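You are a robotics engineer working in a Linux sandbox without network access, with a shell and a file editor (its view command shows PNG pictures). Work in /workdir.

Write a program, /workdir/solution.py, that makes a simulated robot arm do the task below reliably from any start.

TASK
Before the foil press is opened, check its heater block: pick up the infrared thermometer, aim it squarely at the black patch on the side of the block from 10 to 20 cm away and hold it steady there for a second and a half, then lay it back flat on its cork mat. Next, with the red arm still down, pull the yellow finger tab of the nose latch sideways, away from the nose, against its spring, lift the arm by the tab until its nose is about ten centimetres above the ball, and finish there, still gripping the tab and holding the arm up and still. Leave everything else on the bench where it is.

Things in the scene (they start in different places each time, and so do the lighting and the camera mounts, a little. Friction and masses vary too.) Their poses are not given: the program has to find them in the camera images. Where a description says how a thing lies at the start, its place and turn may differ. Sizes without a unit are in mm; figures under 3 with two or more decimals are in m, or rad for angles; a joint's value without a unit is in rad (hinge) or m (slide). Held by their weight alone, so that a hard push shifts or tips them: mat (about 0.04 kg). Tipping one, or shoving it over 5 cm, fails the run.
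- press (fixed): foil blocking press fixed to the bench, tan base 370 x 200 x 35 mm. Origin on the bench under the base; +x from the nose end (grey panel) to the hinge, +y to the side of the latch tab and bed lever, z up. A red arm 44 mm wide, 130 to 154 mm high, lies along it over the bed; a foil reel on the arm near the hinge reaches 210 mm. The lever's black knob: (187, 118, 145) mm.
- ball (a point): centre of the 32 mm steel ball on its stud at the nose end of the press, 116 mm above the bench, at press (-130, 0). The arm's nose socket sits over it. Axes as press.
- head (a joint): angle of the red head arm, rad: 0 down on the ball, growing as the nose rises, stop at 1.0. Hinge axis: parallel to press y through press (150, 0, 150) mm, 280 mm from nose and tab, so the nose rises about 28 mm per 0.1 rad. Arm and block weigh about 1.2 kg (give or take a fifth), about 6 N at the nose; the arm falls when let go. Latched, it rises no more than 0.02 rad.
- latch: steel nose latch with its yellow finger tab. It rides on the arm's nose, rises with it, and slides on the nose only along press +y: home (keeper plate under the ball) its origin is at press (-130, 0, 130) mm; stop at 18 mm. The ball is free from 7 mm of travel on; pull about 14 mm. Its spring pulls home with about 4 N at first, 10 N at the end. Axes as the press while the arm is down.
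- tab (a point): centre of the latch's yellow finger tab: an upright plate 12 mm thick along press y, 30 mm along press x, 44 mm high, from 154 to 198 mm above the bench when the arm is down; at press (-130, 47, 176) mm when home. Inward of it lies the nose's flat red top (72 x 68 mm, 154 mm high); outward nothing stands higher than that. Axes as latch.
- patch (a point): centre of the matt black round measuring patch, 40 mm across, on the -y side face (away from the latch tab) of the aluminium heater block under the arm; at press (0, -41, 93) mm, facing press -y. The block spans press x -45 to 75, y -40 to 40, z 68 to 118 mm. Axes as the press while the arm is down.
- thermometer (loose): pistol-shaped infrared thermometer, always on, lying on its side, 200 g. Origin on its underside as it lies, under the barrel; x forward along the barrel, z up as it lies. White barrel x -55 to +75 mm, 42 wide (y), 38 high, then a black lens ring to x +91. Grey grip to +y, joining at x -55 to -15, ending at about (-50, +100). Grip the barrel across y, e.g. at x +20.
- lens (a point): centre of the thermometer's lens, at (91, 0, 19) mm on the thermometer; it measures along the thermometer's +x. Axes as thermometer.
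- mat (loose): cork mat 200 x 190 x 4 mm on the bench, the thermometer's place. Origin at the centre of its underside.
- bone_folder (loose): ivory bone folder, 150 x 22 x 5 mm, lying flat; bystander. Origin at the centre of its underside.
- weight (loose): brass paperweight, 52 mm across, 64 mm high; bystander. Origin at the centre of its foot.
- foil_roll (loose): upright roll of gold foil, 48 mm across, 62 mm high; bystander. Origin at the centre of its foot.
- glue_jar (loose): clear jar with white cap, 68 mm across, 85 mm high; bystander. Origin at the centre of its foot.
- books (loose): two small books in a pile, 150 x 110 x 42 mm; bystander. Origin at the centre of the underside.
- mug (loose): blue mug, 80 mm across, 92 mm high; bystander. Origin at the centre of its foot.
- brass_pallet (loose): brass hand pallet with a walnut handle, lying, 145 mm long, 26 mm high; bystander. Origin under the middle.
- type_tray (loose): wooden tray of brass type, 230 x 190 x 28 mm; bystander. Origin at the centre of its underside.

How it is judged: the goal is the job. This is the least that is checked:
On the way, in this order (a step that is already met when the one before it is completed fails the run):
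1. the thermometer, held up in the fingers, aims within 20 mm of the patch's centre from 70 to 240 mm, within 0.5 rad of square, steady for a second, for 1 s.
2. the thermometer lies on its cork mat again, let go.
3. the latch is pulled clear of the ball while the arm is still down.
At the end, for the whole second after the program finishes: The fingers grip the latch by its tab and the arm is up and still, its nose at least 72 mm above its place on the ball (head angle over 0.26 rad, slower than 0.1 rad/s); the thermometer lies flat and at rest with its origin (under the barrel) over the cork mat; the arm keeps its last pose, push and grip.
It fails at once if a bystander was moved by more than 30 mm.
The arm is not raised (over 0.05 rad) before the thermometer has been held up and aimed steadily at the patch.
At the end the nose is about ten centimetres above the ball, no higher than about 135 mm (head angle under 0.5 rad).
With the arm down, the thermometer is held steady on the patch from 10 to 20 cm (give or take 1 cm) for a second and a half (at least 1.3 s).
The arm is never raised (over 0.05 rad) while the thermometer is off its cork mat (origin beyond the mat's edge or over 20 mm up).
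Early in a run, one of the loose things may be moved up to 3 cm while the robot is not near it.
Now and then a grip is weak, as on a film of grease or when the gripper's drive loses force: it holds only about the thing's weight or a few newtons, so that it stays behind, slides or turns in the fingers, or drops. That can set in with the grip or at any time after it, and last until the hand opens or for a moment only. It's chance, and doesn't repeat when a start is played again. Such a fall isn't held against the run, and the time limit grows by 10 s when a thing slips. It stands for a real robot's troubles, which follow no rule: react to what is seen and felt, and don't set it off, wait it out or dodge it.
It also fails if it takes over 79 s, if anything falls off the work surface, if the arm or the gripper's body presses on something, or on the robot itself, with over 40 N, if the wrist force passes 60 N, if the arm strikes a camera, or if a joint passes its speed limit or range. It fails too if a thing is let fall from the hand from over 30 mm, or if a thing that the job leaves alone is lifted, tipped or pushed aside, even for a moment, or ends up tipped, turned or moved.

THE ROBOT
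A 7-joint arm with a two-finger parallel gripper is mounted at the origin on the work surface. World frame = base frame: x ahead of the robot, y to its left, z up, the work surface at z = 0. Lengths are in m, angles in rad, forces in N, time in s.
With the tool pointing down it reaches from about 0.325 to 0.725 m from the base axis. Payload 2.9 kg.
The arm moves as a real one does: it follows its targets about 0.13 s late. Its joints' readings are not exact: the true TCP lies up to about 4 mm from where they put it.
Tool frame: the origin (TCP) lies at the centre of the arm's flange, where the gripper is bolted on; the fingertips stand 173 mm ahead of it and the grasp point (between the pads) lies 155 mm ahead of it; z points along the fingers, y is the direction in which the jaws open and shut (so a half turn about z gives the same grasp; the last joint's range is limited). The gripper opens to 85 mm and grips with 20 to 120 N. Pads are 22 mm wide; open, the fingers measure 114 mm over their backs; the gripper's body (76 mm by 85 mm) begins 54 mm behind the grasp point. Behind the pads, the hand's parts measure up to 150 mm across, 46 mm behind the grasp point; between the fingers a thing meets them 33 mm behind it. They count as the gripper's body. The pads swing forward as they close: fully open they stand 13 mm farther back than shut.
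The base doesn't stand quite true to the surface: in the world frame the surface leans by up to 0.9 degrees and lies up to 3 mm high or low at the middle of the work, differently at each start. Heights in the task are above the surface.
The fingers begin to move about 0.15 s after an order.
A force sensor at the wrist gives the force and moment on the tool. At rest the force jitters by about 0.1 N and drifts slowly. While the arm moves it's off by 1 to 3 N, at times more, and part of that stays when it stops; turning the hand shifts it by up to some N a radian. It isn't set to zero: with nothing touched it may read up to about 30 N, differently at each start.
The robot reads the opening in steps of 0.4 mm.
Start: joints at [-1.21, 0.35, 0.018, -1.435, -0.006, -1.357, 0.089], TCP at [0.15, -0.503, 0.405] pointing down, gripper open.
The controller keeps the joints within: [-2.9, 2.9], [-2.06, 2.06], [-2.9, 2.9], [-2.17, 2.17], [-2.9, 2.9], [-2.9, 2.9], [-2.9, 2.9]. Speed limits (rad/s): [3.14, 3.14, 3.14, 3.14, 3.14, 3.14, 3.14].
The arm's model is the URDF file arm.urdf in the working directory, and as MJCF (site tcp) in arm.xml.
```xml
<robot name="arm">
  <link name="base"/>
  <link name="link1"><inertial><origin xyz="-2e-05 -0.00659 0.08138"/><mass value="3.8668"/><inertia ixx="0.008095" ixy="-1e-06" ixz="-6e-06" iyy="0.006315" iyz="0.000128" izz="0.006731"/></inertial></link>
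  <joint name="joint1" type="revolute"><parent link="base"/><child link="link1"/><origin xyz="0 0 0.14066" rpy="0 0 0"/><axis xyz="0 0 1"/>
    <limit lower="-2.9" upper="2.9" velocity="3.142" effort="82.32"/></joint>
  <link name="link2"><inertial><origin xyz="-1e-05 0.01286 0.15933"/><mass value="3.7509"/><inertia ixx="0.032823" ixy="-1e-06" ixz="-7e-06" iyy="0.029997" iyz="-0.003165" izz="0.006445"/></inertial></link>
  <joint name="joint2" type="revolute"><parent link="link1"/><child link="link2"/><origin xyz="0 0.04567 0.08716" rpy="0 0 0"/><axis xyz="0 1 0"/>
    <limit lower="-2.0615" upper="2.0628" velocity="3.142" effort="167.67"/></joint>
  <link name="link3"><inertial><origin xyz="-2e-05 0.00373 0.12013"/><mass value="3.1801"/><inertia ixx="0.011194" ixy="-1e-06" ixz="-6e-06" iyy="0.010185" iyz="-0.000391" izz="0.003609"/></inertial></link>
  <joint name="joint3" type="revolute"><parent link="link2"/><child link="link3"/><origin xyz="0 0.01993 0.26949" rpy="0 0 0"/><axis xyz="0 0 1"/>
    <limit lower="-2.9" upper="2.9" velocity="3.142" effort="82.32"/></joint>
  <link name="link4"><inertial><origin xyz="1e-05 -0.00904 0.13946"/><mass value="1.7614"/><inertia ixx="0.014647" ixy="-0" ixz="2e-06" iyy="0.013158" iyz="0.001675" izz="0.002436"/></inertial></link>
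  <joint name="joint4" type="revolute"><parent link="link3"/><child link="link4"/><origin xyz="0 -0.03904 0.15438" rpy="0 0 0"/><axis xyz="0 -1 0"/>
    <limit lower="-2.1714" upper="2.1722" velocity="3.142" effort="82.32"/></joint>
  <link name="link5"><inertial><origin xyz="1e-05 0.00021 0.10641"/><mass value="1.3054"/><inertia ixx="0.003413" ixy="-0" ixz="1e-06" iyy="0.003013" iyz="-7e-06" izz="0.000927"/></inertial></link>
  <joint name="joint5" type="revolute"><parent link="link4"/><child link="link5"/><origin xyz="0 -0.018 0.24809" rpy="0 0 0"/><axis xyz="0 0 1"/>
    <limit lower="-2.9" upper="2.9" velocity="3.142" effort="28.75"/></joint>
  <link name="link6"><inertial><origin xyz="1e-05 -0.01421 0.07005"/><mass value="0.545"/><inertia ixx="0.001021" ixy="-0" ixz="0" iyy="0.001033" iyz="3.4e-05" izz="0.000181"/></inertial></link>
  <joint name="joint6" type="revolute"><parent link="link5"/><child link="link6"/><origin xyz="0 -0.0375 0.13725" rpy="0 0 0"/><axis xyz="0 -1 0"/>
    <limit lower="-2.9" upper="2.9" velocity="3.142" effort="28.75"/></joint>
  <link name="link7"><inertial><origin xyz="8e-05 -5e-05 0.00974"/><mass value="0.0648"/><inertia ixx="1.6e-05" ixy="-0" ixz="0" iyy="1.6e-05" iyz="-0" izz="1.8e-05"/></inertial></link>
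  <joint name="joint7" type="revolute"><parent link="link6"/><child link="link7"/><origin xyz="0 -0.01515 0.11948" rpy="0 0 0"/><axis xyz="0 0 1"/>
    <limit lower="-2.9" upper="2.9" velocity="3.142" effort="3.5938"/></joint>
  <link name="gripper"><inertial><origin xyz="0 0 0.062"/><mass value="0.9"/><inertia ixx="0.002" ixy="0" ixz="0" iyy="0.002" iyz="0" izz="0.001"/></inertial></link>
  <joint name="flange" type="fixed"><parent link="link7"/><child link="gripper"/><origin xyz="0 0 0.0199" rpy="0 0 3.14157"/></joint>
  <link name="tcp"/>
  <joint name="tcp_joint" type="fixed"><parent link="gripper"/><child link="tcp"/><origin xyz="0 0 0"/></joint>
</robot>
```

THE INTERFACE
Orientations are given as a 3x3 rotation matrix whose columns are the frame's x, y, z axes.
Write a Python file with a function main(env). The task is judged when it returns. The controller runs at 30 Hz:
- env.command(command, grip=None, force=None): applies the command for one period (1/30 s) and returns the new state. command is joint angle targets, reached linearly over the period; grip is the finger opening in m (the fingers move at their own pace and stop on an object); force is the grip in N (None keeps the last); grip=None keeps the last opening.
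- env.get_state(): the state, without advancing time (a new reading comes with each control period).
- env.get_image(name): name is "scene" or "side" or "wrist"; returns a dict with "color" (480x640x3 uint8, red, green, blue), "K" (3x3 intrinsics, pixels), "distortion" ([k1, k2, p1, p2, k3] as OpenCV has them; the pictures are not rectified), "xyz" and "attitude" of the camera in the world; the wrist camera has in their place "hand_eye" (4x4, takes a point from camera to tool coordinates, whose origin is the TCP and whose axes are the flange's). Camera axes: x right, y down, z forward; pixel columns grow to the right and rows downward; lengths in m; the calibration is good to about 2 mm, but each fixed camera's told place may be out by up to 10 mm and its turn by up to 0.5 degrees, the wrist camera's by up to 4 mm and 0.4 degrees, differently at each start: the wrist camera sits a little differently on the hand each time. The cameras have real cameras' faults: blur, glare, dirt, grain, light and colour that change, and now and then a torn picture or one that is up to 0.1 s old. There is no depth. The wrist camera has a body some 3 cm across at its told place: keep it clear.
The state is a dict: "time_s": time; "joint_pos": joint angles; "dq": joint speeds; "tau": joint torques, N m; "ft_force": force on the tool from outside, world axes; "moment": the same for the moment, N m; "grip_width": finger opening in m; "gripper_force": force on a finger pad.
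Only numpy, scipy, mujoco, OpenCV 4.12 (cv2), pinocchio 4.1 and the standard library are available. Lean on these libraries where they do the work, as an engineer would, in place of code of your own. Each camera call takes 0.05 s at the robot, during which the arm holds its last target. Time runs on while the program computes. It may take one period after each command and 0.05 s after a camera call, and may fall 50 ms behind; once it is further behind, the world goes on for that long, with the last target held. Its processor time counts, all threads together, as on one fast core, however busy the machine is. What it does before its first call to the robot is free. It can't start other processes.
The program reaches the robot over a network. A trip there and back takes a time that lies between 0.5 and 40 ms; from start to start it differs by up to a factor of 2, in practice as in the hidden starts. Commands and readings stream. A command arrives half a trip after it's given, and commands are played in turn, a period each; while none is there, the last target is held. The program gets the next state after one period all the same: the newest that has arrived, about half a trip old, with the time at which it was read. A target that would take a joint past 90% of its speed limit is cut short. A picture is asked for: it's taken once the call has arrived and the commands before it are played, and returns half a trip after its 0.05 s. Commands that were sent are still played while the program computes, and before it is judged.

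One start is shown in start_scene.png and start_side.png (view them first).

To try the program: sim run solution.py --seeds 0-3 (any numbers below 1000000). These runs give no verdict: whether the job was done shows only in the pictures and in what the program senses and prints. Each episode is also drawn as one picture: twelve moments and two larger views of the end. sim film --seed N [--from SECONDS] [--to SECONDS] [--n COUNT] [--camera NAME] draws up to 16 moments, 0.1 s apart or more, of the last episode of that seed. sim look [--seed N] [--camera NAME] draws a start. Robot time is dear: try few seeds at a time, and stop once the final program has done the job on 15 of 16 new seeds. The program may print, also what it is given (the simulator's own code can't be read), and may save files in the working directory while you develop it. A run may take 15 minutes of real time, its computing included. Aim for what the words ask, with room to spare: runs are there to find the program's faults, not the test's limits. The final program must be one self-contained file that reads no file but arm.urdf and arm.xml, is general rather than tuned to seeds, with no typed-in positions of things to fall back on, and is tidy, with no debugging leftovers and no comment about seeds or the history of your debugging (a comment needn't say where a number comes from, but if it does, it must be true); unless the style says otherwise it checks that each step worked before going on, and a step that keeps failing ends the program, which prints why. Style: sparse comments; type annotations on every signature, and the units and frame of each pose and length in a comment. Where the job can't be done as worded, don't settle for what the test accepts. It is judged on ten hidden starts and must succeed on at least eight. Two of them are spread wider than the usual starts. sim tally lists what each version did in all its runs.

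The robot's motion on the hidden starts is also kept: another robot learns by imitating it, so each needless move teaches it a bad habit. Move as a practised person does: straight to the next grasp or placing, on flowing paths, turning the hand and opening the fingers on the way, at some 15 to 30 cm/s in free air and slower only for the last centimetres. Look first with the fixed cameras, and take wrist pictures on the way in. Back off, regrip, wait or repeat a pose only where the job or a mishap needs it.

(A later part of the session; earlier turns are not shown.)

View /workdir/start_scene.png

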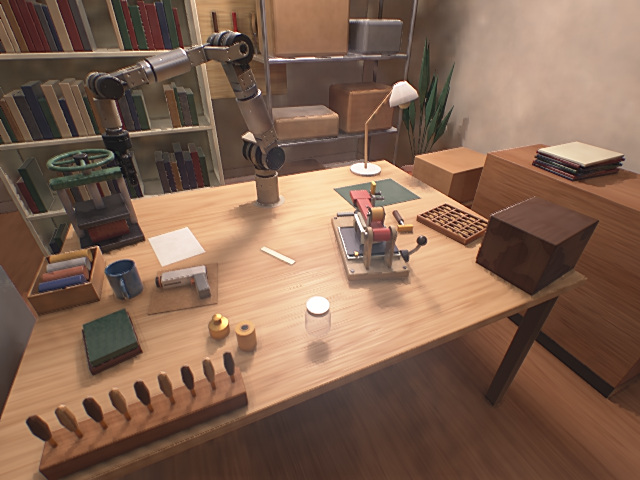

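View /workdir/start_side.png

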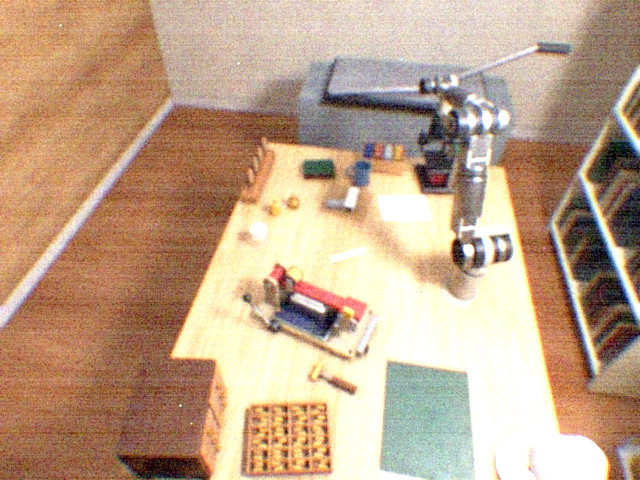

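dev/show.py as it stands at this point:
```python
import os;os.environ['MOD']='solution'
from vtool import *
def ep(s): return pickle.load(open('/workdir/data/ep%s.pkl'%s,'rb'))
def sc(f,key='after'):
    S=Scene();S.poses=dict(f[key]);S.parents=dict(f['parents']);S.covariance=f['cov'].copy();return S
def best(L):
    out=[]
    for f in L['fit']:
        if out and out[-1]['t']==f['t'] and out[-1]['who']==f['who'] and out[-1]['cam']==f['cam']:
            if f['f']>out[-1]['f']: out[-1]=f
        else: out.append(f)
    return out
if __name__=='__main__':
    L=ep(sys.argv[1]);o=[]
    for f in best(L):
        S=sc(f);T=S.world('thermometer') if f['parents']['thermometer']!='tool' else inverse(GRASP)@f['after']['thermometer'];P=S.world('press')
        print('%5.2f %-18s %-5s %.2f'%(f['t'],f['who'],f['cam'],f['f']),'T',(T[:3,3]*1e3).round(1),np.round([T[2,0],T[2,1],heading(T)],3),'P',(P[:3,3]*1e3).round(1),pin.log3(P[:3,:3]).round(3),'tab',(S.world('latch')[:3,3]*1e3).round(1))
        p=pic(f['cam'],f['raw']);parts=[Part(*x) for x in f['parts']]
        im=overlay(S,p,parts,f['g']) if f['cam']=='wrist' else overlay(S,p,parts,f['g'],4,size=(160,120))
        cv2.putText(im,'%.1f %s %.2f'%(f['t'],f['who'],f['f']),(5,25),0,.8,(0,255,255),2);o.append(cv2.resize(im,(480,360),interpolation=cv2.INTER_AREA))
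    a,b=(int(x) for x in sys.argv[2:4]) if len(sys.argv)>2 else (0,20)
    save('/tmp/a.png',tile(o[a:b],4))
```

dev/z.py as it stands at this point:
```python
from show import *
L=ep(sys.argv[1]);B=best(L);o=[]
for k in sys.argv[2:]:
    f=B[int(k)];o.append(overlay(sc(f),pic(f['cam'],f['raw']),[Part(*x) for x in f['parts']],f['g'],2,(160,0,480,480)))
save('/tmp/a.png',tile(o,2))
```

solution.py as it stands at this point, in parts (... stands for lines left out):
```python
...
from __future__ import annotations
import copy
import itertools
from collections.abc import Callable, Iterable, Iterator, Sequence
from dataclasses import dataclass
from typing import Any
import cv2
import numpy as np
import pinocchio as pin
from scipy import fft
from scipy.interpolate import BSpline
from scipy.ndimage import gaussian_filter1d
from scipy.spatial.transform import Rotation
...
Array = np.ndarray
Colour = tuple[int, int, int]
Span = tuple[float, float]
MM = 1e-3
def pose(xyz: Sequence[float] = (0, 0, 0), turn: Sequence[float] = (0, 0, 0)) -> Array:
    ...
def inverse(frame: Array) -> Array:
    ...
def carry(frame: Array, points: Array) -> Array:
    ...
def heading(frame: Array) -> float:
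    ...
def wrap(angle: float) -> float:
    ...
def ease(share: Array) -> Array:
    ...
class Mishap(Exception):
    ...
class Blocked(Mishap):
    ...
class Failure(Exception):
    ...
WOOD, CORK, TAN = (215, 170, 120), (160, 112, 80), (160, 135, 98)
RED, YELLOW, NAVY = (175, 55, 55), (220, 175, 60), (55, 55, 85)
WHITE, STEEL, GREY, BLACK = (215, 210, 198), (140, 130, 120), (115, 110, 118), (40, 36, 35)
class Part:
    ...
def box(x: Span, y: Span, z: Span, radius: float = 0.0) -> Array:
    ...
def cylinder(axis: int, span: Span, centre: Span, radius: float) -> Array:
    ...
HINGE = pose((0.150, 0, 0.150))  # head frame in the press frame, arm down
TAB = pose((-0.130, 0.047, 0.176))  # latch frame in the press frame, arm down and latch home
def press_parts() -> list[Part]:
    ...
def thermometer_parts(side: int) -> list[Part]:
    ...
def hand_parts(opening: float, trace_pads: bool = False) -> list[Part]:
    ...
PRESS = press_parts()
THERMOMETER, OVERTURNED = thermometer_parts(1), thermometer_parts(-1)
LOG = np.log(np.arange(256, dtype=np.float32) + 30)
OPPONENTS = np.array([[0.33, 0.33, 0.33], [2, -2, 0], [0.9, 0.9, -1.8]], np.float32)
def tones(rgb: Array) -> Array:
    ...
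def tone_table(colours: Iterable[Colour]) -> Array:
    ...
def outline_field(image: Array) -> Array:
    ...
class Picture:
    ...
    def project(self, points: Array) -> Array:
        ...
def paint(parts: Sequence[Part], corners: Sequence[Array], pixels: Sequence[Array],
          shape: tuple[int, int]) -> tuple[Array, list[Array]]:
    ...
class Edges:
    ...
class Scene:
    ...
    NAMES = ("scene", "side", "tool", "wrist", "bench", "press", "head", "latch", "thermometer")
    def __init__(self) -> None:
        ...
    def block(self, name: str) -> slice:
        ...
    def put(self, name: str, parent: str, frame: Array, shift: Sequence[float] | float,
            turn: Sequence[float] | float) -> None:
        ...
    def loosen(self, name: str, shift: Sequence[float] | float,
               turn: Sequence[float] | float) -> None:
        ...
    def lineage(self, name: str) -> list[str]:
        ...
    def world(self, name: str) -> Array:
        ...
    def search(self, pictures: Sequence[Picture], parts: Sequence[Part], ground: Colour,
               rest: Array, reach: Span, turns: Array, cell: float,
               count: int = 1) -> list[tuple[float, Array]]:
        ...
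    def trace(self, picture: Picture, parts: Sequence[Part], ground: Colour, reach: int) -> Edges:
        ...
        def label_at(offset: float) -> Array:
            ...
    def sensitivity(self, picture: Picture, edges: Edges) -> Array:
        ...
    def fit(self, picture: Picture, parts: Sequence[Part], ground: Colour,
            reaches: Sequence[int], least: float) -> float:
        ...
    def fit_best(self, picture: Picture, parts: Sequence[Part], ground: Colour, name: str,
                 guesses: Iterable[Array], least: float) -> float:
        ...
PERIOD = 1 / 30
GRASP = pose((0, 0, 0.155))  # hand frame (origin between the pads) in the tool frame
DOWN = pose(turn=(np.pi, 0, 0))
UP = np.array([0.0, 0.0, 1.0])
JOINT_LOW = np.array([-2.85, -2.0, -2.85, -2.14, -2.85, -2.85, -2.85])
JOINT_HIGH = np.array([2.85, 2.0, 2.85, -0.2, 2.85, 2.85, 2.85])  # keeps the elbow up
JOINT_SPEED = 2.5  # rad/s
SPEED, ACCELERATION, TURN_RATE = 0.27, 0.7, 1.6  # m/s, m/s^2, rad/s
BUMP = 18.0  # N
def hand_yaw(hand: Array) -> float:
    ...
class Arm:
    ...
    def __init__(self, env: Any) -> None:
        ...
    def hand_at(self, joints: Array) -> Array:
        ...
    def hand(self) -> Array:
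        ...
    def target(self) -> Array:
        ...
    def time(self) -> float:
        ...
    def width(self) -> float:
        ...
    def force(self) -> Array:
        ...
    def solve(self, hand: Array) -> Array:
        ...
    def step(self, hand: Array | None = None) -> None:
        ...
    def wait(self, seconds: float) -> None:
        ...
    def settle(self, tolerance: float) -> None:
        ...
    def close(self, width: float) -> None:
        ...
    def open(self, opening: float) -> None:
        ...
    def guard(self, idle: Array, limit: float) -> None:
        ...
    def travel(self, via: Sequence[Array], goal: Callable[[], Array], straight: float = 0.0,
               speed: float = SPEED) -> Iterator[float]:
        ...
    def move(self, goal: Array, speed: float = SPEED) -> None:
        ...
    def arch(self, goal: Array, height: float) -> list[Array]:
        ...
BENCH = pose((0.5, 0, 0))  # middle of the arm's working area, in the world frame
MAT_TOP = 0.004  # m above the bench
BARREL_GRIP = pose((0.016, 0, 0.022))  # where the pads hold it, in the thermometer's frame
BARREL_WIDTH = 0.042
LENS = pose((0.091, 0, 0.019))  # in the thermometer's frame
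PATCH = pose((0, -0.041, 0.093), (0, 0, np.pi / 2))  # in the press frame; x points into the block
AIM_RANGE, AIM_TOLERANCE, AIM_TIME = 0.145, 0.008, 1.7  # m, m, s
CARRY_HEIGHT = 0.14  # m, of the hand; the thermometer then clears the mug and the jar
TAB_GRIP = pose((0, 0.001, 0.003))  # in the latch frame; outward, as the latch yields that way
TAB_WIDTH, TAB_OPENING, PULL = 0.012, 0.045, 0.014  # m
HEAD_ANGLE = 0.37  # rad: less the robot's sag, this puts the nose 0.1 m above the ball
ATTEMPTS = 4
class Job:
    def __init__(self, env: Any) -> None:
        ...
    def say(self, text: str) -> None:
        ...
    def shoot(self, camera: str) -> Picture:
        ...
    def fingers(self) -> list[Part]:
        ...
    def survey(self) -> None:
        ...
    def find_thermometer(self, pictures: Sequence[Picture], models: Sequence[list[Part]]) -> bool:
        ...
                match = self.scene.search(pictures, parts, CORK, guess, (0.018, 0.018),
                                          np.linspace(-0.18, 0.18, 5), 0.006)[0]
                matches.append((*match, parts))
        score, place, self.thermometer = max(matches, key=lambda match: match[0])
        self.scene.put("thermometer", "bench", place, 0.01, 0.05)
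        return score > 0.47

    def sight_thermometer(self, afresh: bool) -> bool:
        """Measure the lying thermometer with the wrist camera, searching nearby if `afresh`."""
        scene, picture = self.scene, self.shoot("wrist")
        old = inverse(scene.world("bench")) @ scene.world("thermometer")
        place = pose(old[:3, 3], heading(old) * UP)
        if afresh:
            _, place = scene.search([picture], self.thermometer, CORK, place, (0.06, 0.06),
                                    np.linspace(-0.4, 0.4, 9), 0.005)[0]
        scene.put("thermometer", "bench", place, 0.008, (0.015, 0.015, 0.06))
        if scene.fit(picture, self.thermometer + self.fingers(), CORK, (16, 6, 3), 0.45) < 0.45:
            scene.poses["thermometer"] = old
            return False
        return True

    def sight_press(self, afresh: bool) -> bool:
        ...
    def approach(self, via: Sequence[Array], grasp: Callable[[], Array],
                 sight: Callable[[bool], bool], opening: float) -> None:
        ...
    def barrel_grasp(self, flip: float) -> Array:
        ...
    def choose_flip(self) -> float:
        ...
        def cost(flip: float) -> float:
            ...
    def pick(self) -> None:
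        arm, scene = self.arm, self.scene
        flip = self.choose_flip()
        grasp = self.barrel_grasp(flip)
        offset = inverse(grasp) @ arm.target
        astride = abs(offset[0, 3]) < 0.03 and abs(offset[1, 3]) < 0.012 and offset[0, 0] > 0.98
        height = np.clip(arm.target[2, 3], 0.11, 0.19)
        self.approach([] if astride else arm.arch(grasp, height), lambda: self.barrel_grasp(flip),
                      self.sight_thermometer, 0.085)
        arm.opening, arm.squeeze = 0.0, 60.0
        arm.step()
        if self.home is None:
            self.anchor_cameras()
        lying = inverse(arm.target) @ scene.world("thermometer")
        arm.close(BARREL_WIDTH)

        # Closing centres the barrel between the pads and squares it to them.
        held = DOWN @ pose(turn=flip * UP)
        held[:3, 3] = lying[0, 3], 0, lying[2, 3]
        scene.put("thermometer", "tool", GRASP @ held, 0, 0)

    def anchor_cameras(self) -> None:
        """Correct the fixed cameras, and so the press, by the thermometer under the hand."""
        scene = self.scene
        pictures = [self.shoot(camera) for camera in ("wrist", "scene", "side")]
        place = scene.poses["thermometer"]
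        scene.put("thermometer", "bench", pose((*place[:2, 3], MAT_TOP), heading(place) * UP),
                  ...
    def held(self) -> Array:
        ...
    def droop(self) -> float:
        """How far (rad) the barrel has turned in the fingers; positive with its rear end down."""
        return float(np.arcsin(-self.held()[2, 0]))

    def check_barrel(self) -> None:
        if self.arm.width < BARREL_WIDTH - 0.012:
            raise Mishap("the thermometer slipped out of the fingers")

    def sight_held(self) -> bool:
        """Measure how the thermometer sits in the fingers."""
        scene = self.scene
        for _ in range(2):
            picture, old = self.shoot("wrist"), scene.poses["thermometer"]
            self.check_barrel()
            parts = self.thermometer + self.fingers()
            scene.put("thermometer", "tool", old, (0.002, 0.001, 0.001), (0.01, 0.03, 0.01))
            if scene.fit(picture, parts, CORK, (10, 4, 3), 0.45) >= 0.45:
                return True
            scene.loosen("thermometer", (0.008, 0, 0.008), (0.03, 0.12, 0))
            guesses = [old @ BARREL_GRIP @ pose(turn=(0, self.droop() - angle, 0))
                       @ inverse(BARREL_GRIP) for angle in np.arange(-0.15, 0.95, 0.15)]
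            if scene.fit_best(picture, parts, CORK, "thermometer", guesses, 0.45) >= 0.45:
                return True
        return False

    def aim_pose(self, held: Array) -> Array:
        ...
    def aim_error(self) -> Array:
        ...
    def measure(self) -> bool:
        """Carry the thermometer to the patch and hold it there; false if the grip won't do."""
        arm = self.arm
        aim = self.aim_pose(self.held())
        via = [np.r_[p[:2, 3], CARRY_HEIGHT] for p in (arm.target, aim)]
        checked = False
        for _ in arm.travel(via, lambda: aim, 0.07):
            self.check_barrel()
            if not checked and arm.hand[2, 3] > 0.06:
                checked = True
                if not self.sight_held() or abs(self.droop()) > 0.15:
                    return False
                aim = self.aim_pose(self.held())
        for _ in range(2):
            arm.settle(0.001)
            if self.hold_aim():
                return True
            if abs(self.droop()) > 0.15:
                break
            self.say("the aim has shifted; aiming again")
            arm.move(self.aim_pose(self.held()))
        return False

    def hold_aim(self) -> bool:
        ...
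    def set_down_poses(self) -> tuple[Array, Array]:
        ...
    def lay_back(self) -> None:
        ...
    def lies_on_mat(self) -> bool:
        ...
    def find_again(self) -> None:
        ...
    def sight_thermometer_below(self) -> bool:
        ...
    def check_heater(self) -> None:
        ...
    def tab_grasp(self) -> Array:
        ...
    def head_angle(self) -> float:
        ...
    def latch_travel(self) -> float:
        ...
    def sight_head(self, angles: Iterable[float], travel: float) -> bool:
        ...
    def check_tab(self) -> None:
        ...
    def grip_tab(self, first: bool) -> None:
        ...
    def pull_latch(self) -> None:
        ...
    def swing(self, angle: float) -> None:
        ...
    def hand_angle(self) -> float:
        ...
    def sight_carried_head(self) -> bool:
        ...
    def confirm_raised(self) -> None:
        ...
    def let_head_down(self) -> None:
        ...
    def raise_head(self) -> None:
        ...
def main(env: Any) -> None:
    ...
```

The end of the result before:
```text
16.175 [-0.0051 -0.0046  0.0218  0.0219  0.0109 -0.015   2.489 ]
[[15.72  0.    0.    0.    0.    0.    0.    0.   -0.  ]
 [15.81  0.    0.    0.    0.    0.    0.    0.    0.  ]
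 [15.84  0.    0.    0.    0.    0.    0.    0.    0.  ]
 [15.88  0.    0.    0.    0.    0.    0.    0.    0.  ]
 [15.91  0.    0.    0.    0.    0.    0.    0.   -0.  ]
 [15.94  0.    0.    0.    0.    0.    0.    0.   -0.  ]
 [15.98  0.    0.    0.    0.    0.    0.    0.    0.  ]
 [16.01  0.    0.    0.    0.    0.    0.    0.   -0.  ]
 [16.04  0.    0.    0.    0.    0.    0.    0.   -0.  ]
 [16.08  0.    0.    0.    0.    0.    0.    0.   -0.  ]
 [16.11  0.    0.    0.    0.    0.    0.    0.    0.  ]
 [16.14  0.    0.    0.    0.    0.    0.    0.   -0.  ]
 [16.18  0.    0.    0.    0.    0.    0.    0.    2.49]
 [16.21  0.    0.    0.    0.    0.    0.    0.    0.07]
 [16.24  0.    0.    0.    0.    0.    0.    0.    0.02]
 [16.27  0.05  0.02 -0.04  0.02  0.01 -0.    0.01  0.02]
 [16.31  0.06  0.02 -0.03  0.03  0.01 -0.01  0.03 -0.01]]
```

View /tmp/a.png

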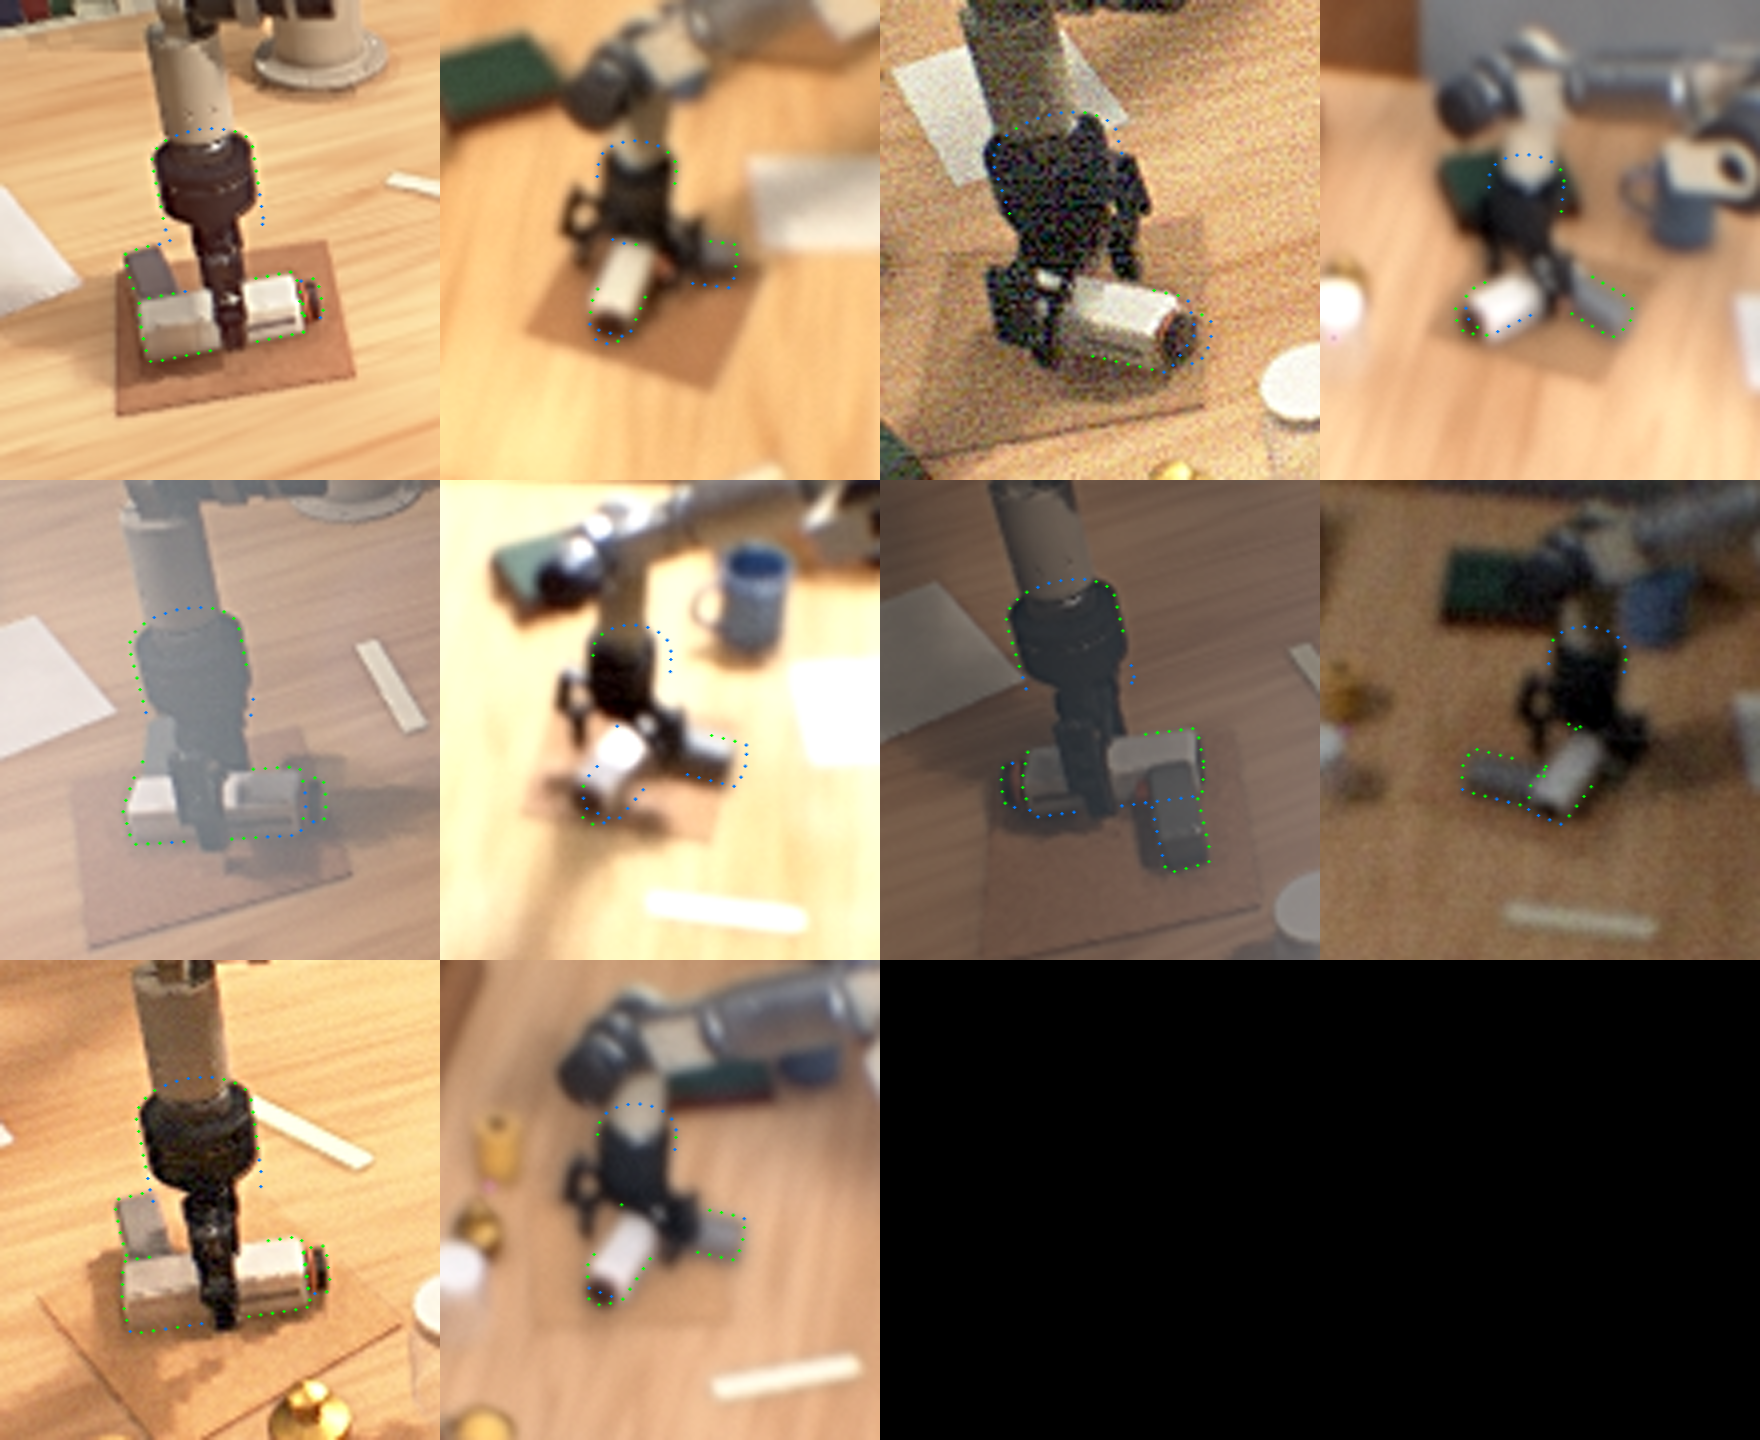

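```bash
cd /workdir/dev; export OMP_NUM_THREADS=1 OPENBLAS_NUM_THREADS=1; cat > opt.py <<'E'
from show import *
P0=dict(r=5,zs=27,hx0=-17,hx1=17,hl=83,ha=.175,hr=4,hz=37,ring=17.5,ring0=77,dz=30,dy=15,dx=-57.5,hy=20)
def build(p):
    g=lambda z:carry(pose((-0.033,0.018,0),(0,0,p['ha'])),box((p['hx0'],p['hx1']),(0,p['hl']),z,p['hr']))
    def cut(c): c[:,1]=np.maximum(c[:,1],p['hy']*MM);return c
    t='thermometer'
    return [Part(t,box((-55,75),(-21,21),(0,38),p['r']),(190,175,155),7),Part(t,cut(g((1,p['hz']))),(125,105,95),7),
      Part(t,cylinder(0,(p['ring0'],91),(0,19),p['ring']),(70,50,42),8),Part(t,box((p['dx'],-54),(-p['dy'],p['dy']),(p['dz']-4,p['dz'])),(70,50,42),8),
      Part(t,box((-55,75),(-21,21),(38-2*p['r'],38),p['r']),WHITE,9),Part(t,cut(g((p['hz']-2*p['hr'],p['hz']))),GREY,10)]
F=[]
for s in (3,0,16,21,9):
    L=ep(s);ref=None
    for f in L['fit']:
        if f['cam']!='wrist' or f['who'] not in('sight_thermometer','anchor_cameras','sight_held'):continue
        if f['who']=='sight_held':
            if ref is None: ref=f['before']['thermometer'];n=0
            n+=1
            if n in(3,4,5):continue
        F.append((s,f,pic('wrist',f['raw']),[Part(*x) for x in f['parts'] if x[0]=='tool'],ref))
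def one(parts,s,f,p,hand,ref):
    S=sc(f,'before')
    if f['who']=='sight_held': S.put('thermometer','tool',ref,(.002,.0007,.001),(.004,.004,.004))
    else:
        T=f['after']['thermometer'];S.put('thermometer','bench',pose(T[:3,3],heading(T)*UP),.003,(.003,.003,.02))
    S.fit(p,parts+hand,CORK,(6,3),0);e=S.trace(p,parts+hand,CORK,4)
    return (e.strengths*np.exp(-.5*(e.offsets/1.2)**2)).max(1).mean(),S
def score(p):
    parts=build(p);return np.mean([one(parts,*x)[0] for x in F])
if __name__=='__main__':
    p=dict(P0);b=score(p);print(len(F),b,np.mean([one(THERMOMETER,*x)[0] for x in F]))
    for it in range(3):
        for k in p:
            if k=='zs':continue
            d={'ha':.01}.get(k,1.)*(1 if it==0 else .5)
            for sg in(1,-1):
                moved=False
                while True:
                    q=dict(p);q[k]+=sg*d;v=score(q)
                    if v>b+3e-4:p,b,moved=q,v,True
                    else:break
                if moved:break
        print(round(b,3),p,flush=True)
    parts=build(p);o=[]
    for x in F[::3]: o.append(overlay(one(parts,*x)[1],x[2],parts+x[3],CORK)[:,160:])
    save('/tmp/a.png',tile(o[:12],4))
E
time python opt.py
```

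View /tmp/a.png

```text
37 0.41971925720121545 0.4311153418280961
0.466 {'r': 4.0, 'zs': 27, 'hx0': -17, 'hx1': 16.0, 'hl': 82.0, 'ha': 0.16499999999999998, 'hr': 4, 'hz': 38.0, 'ring': 16.5, 'ring0': 78.0, 'dz': 30, 'dy': 15, 'dx': -56.5, 'hy': 18.0}
0.484 {'r': 5.0, 'zs': 27, 'hx0': -17, 'hx1': 16.0, 'hl': 82.0, 'ha': 0.15999999999999998, 'hr': 3.5, 'hz': 38.0, 'ring': 16.5, 'ring0': 78.0, 'dz': 30, 'dy': 15, 'dx': -56.5, 'hy': 18.0}
0.484 {'r': 5.0, 'zs': 27, 'hx0': -17, 'hx1': 16.0, 'hl': 82.0, 'ha': 0.15999999999999998, 'hr': 3.5, 'hz': 38.0, 'ring': 16.5, 'ring0': 78.0, 'dz': 30, 'dy': 15, 'dx': -56.5, 'hy': 18.0}

real	0m55.193s
user	0m54.768s
sys	0m0.389s
```

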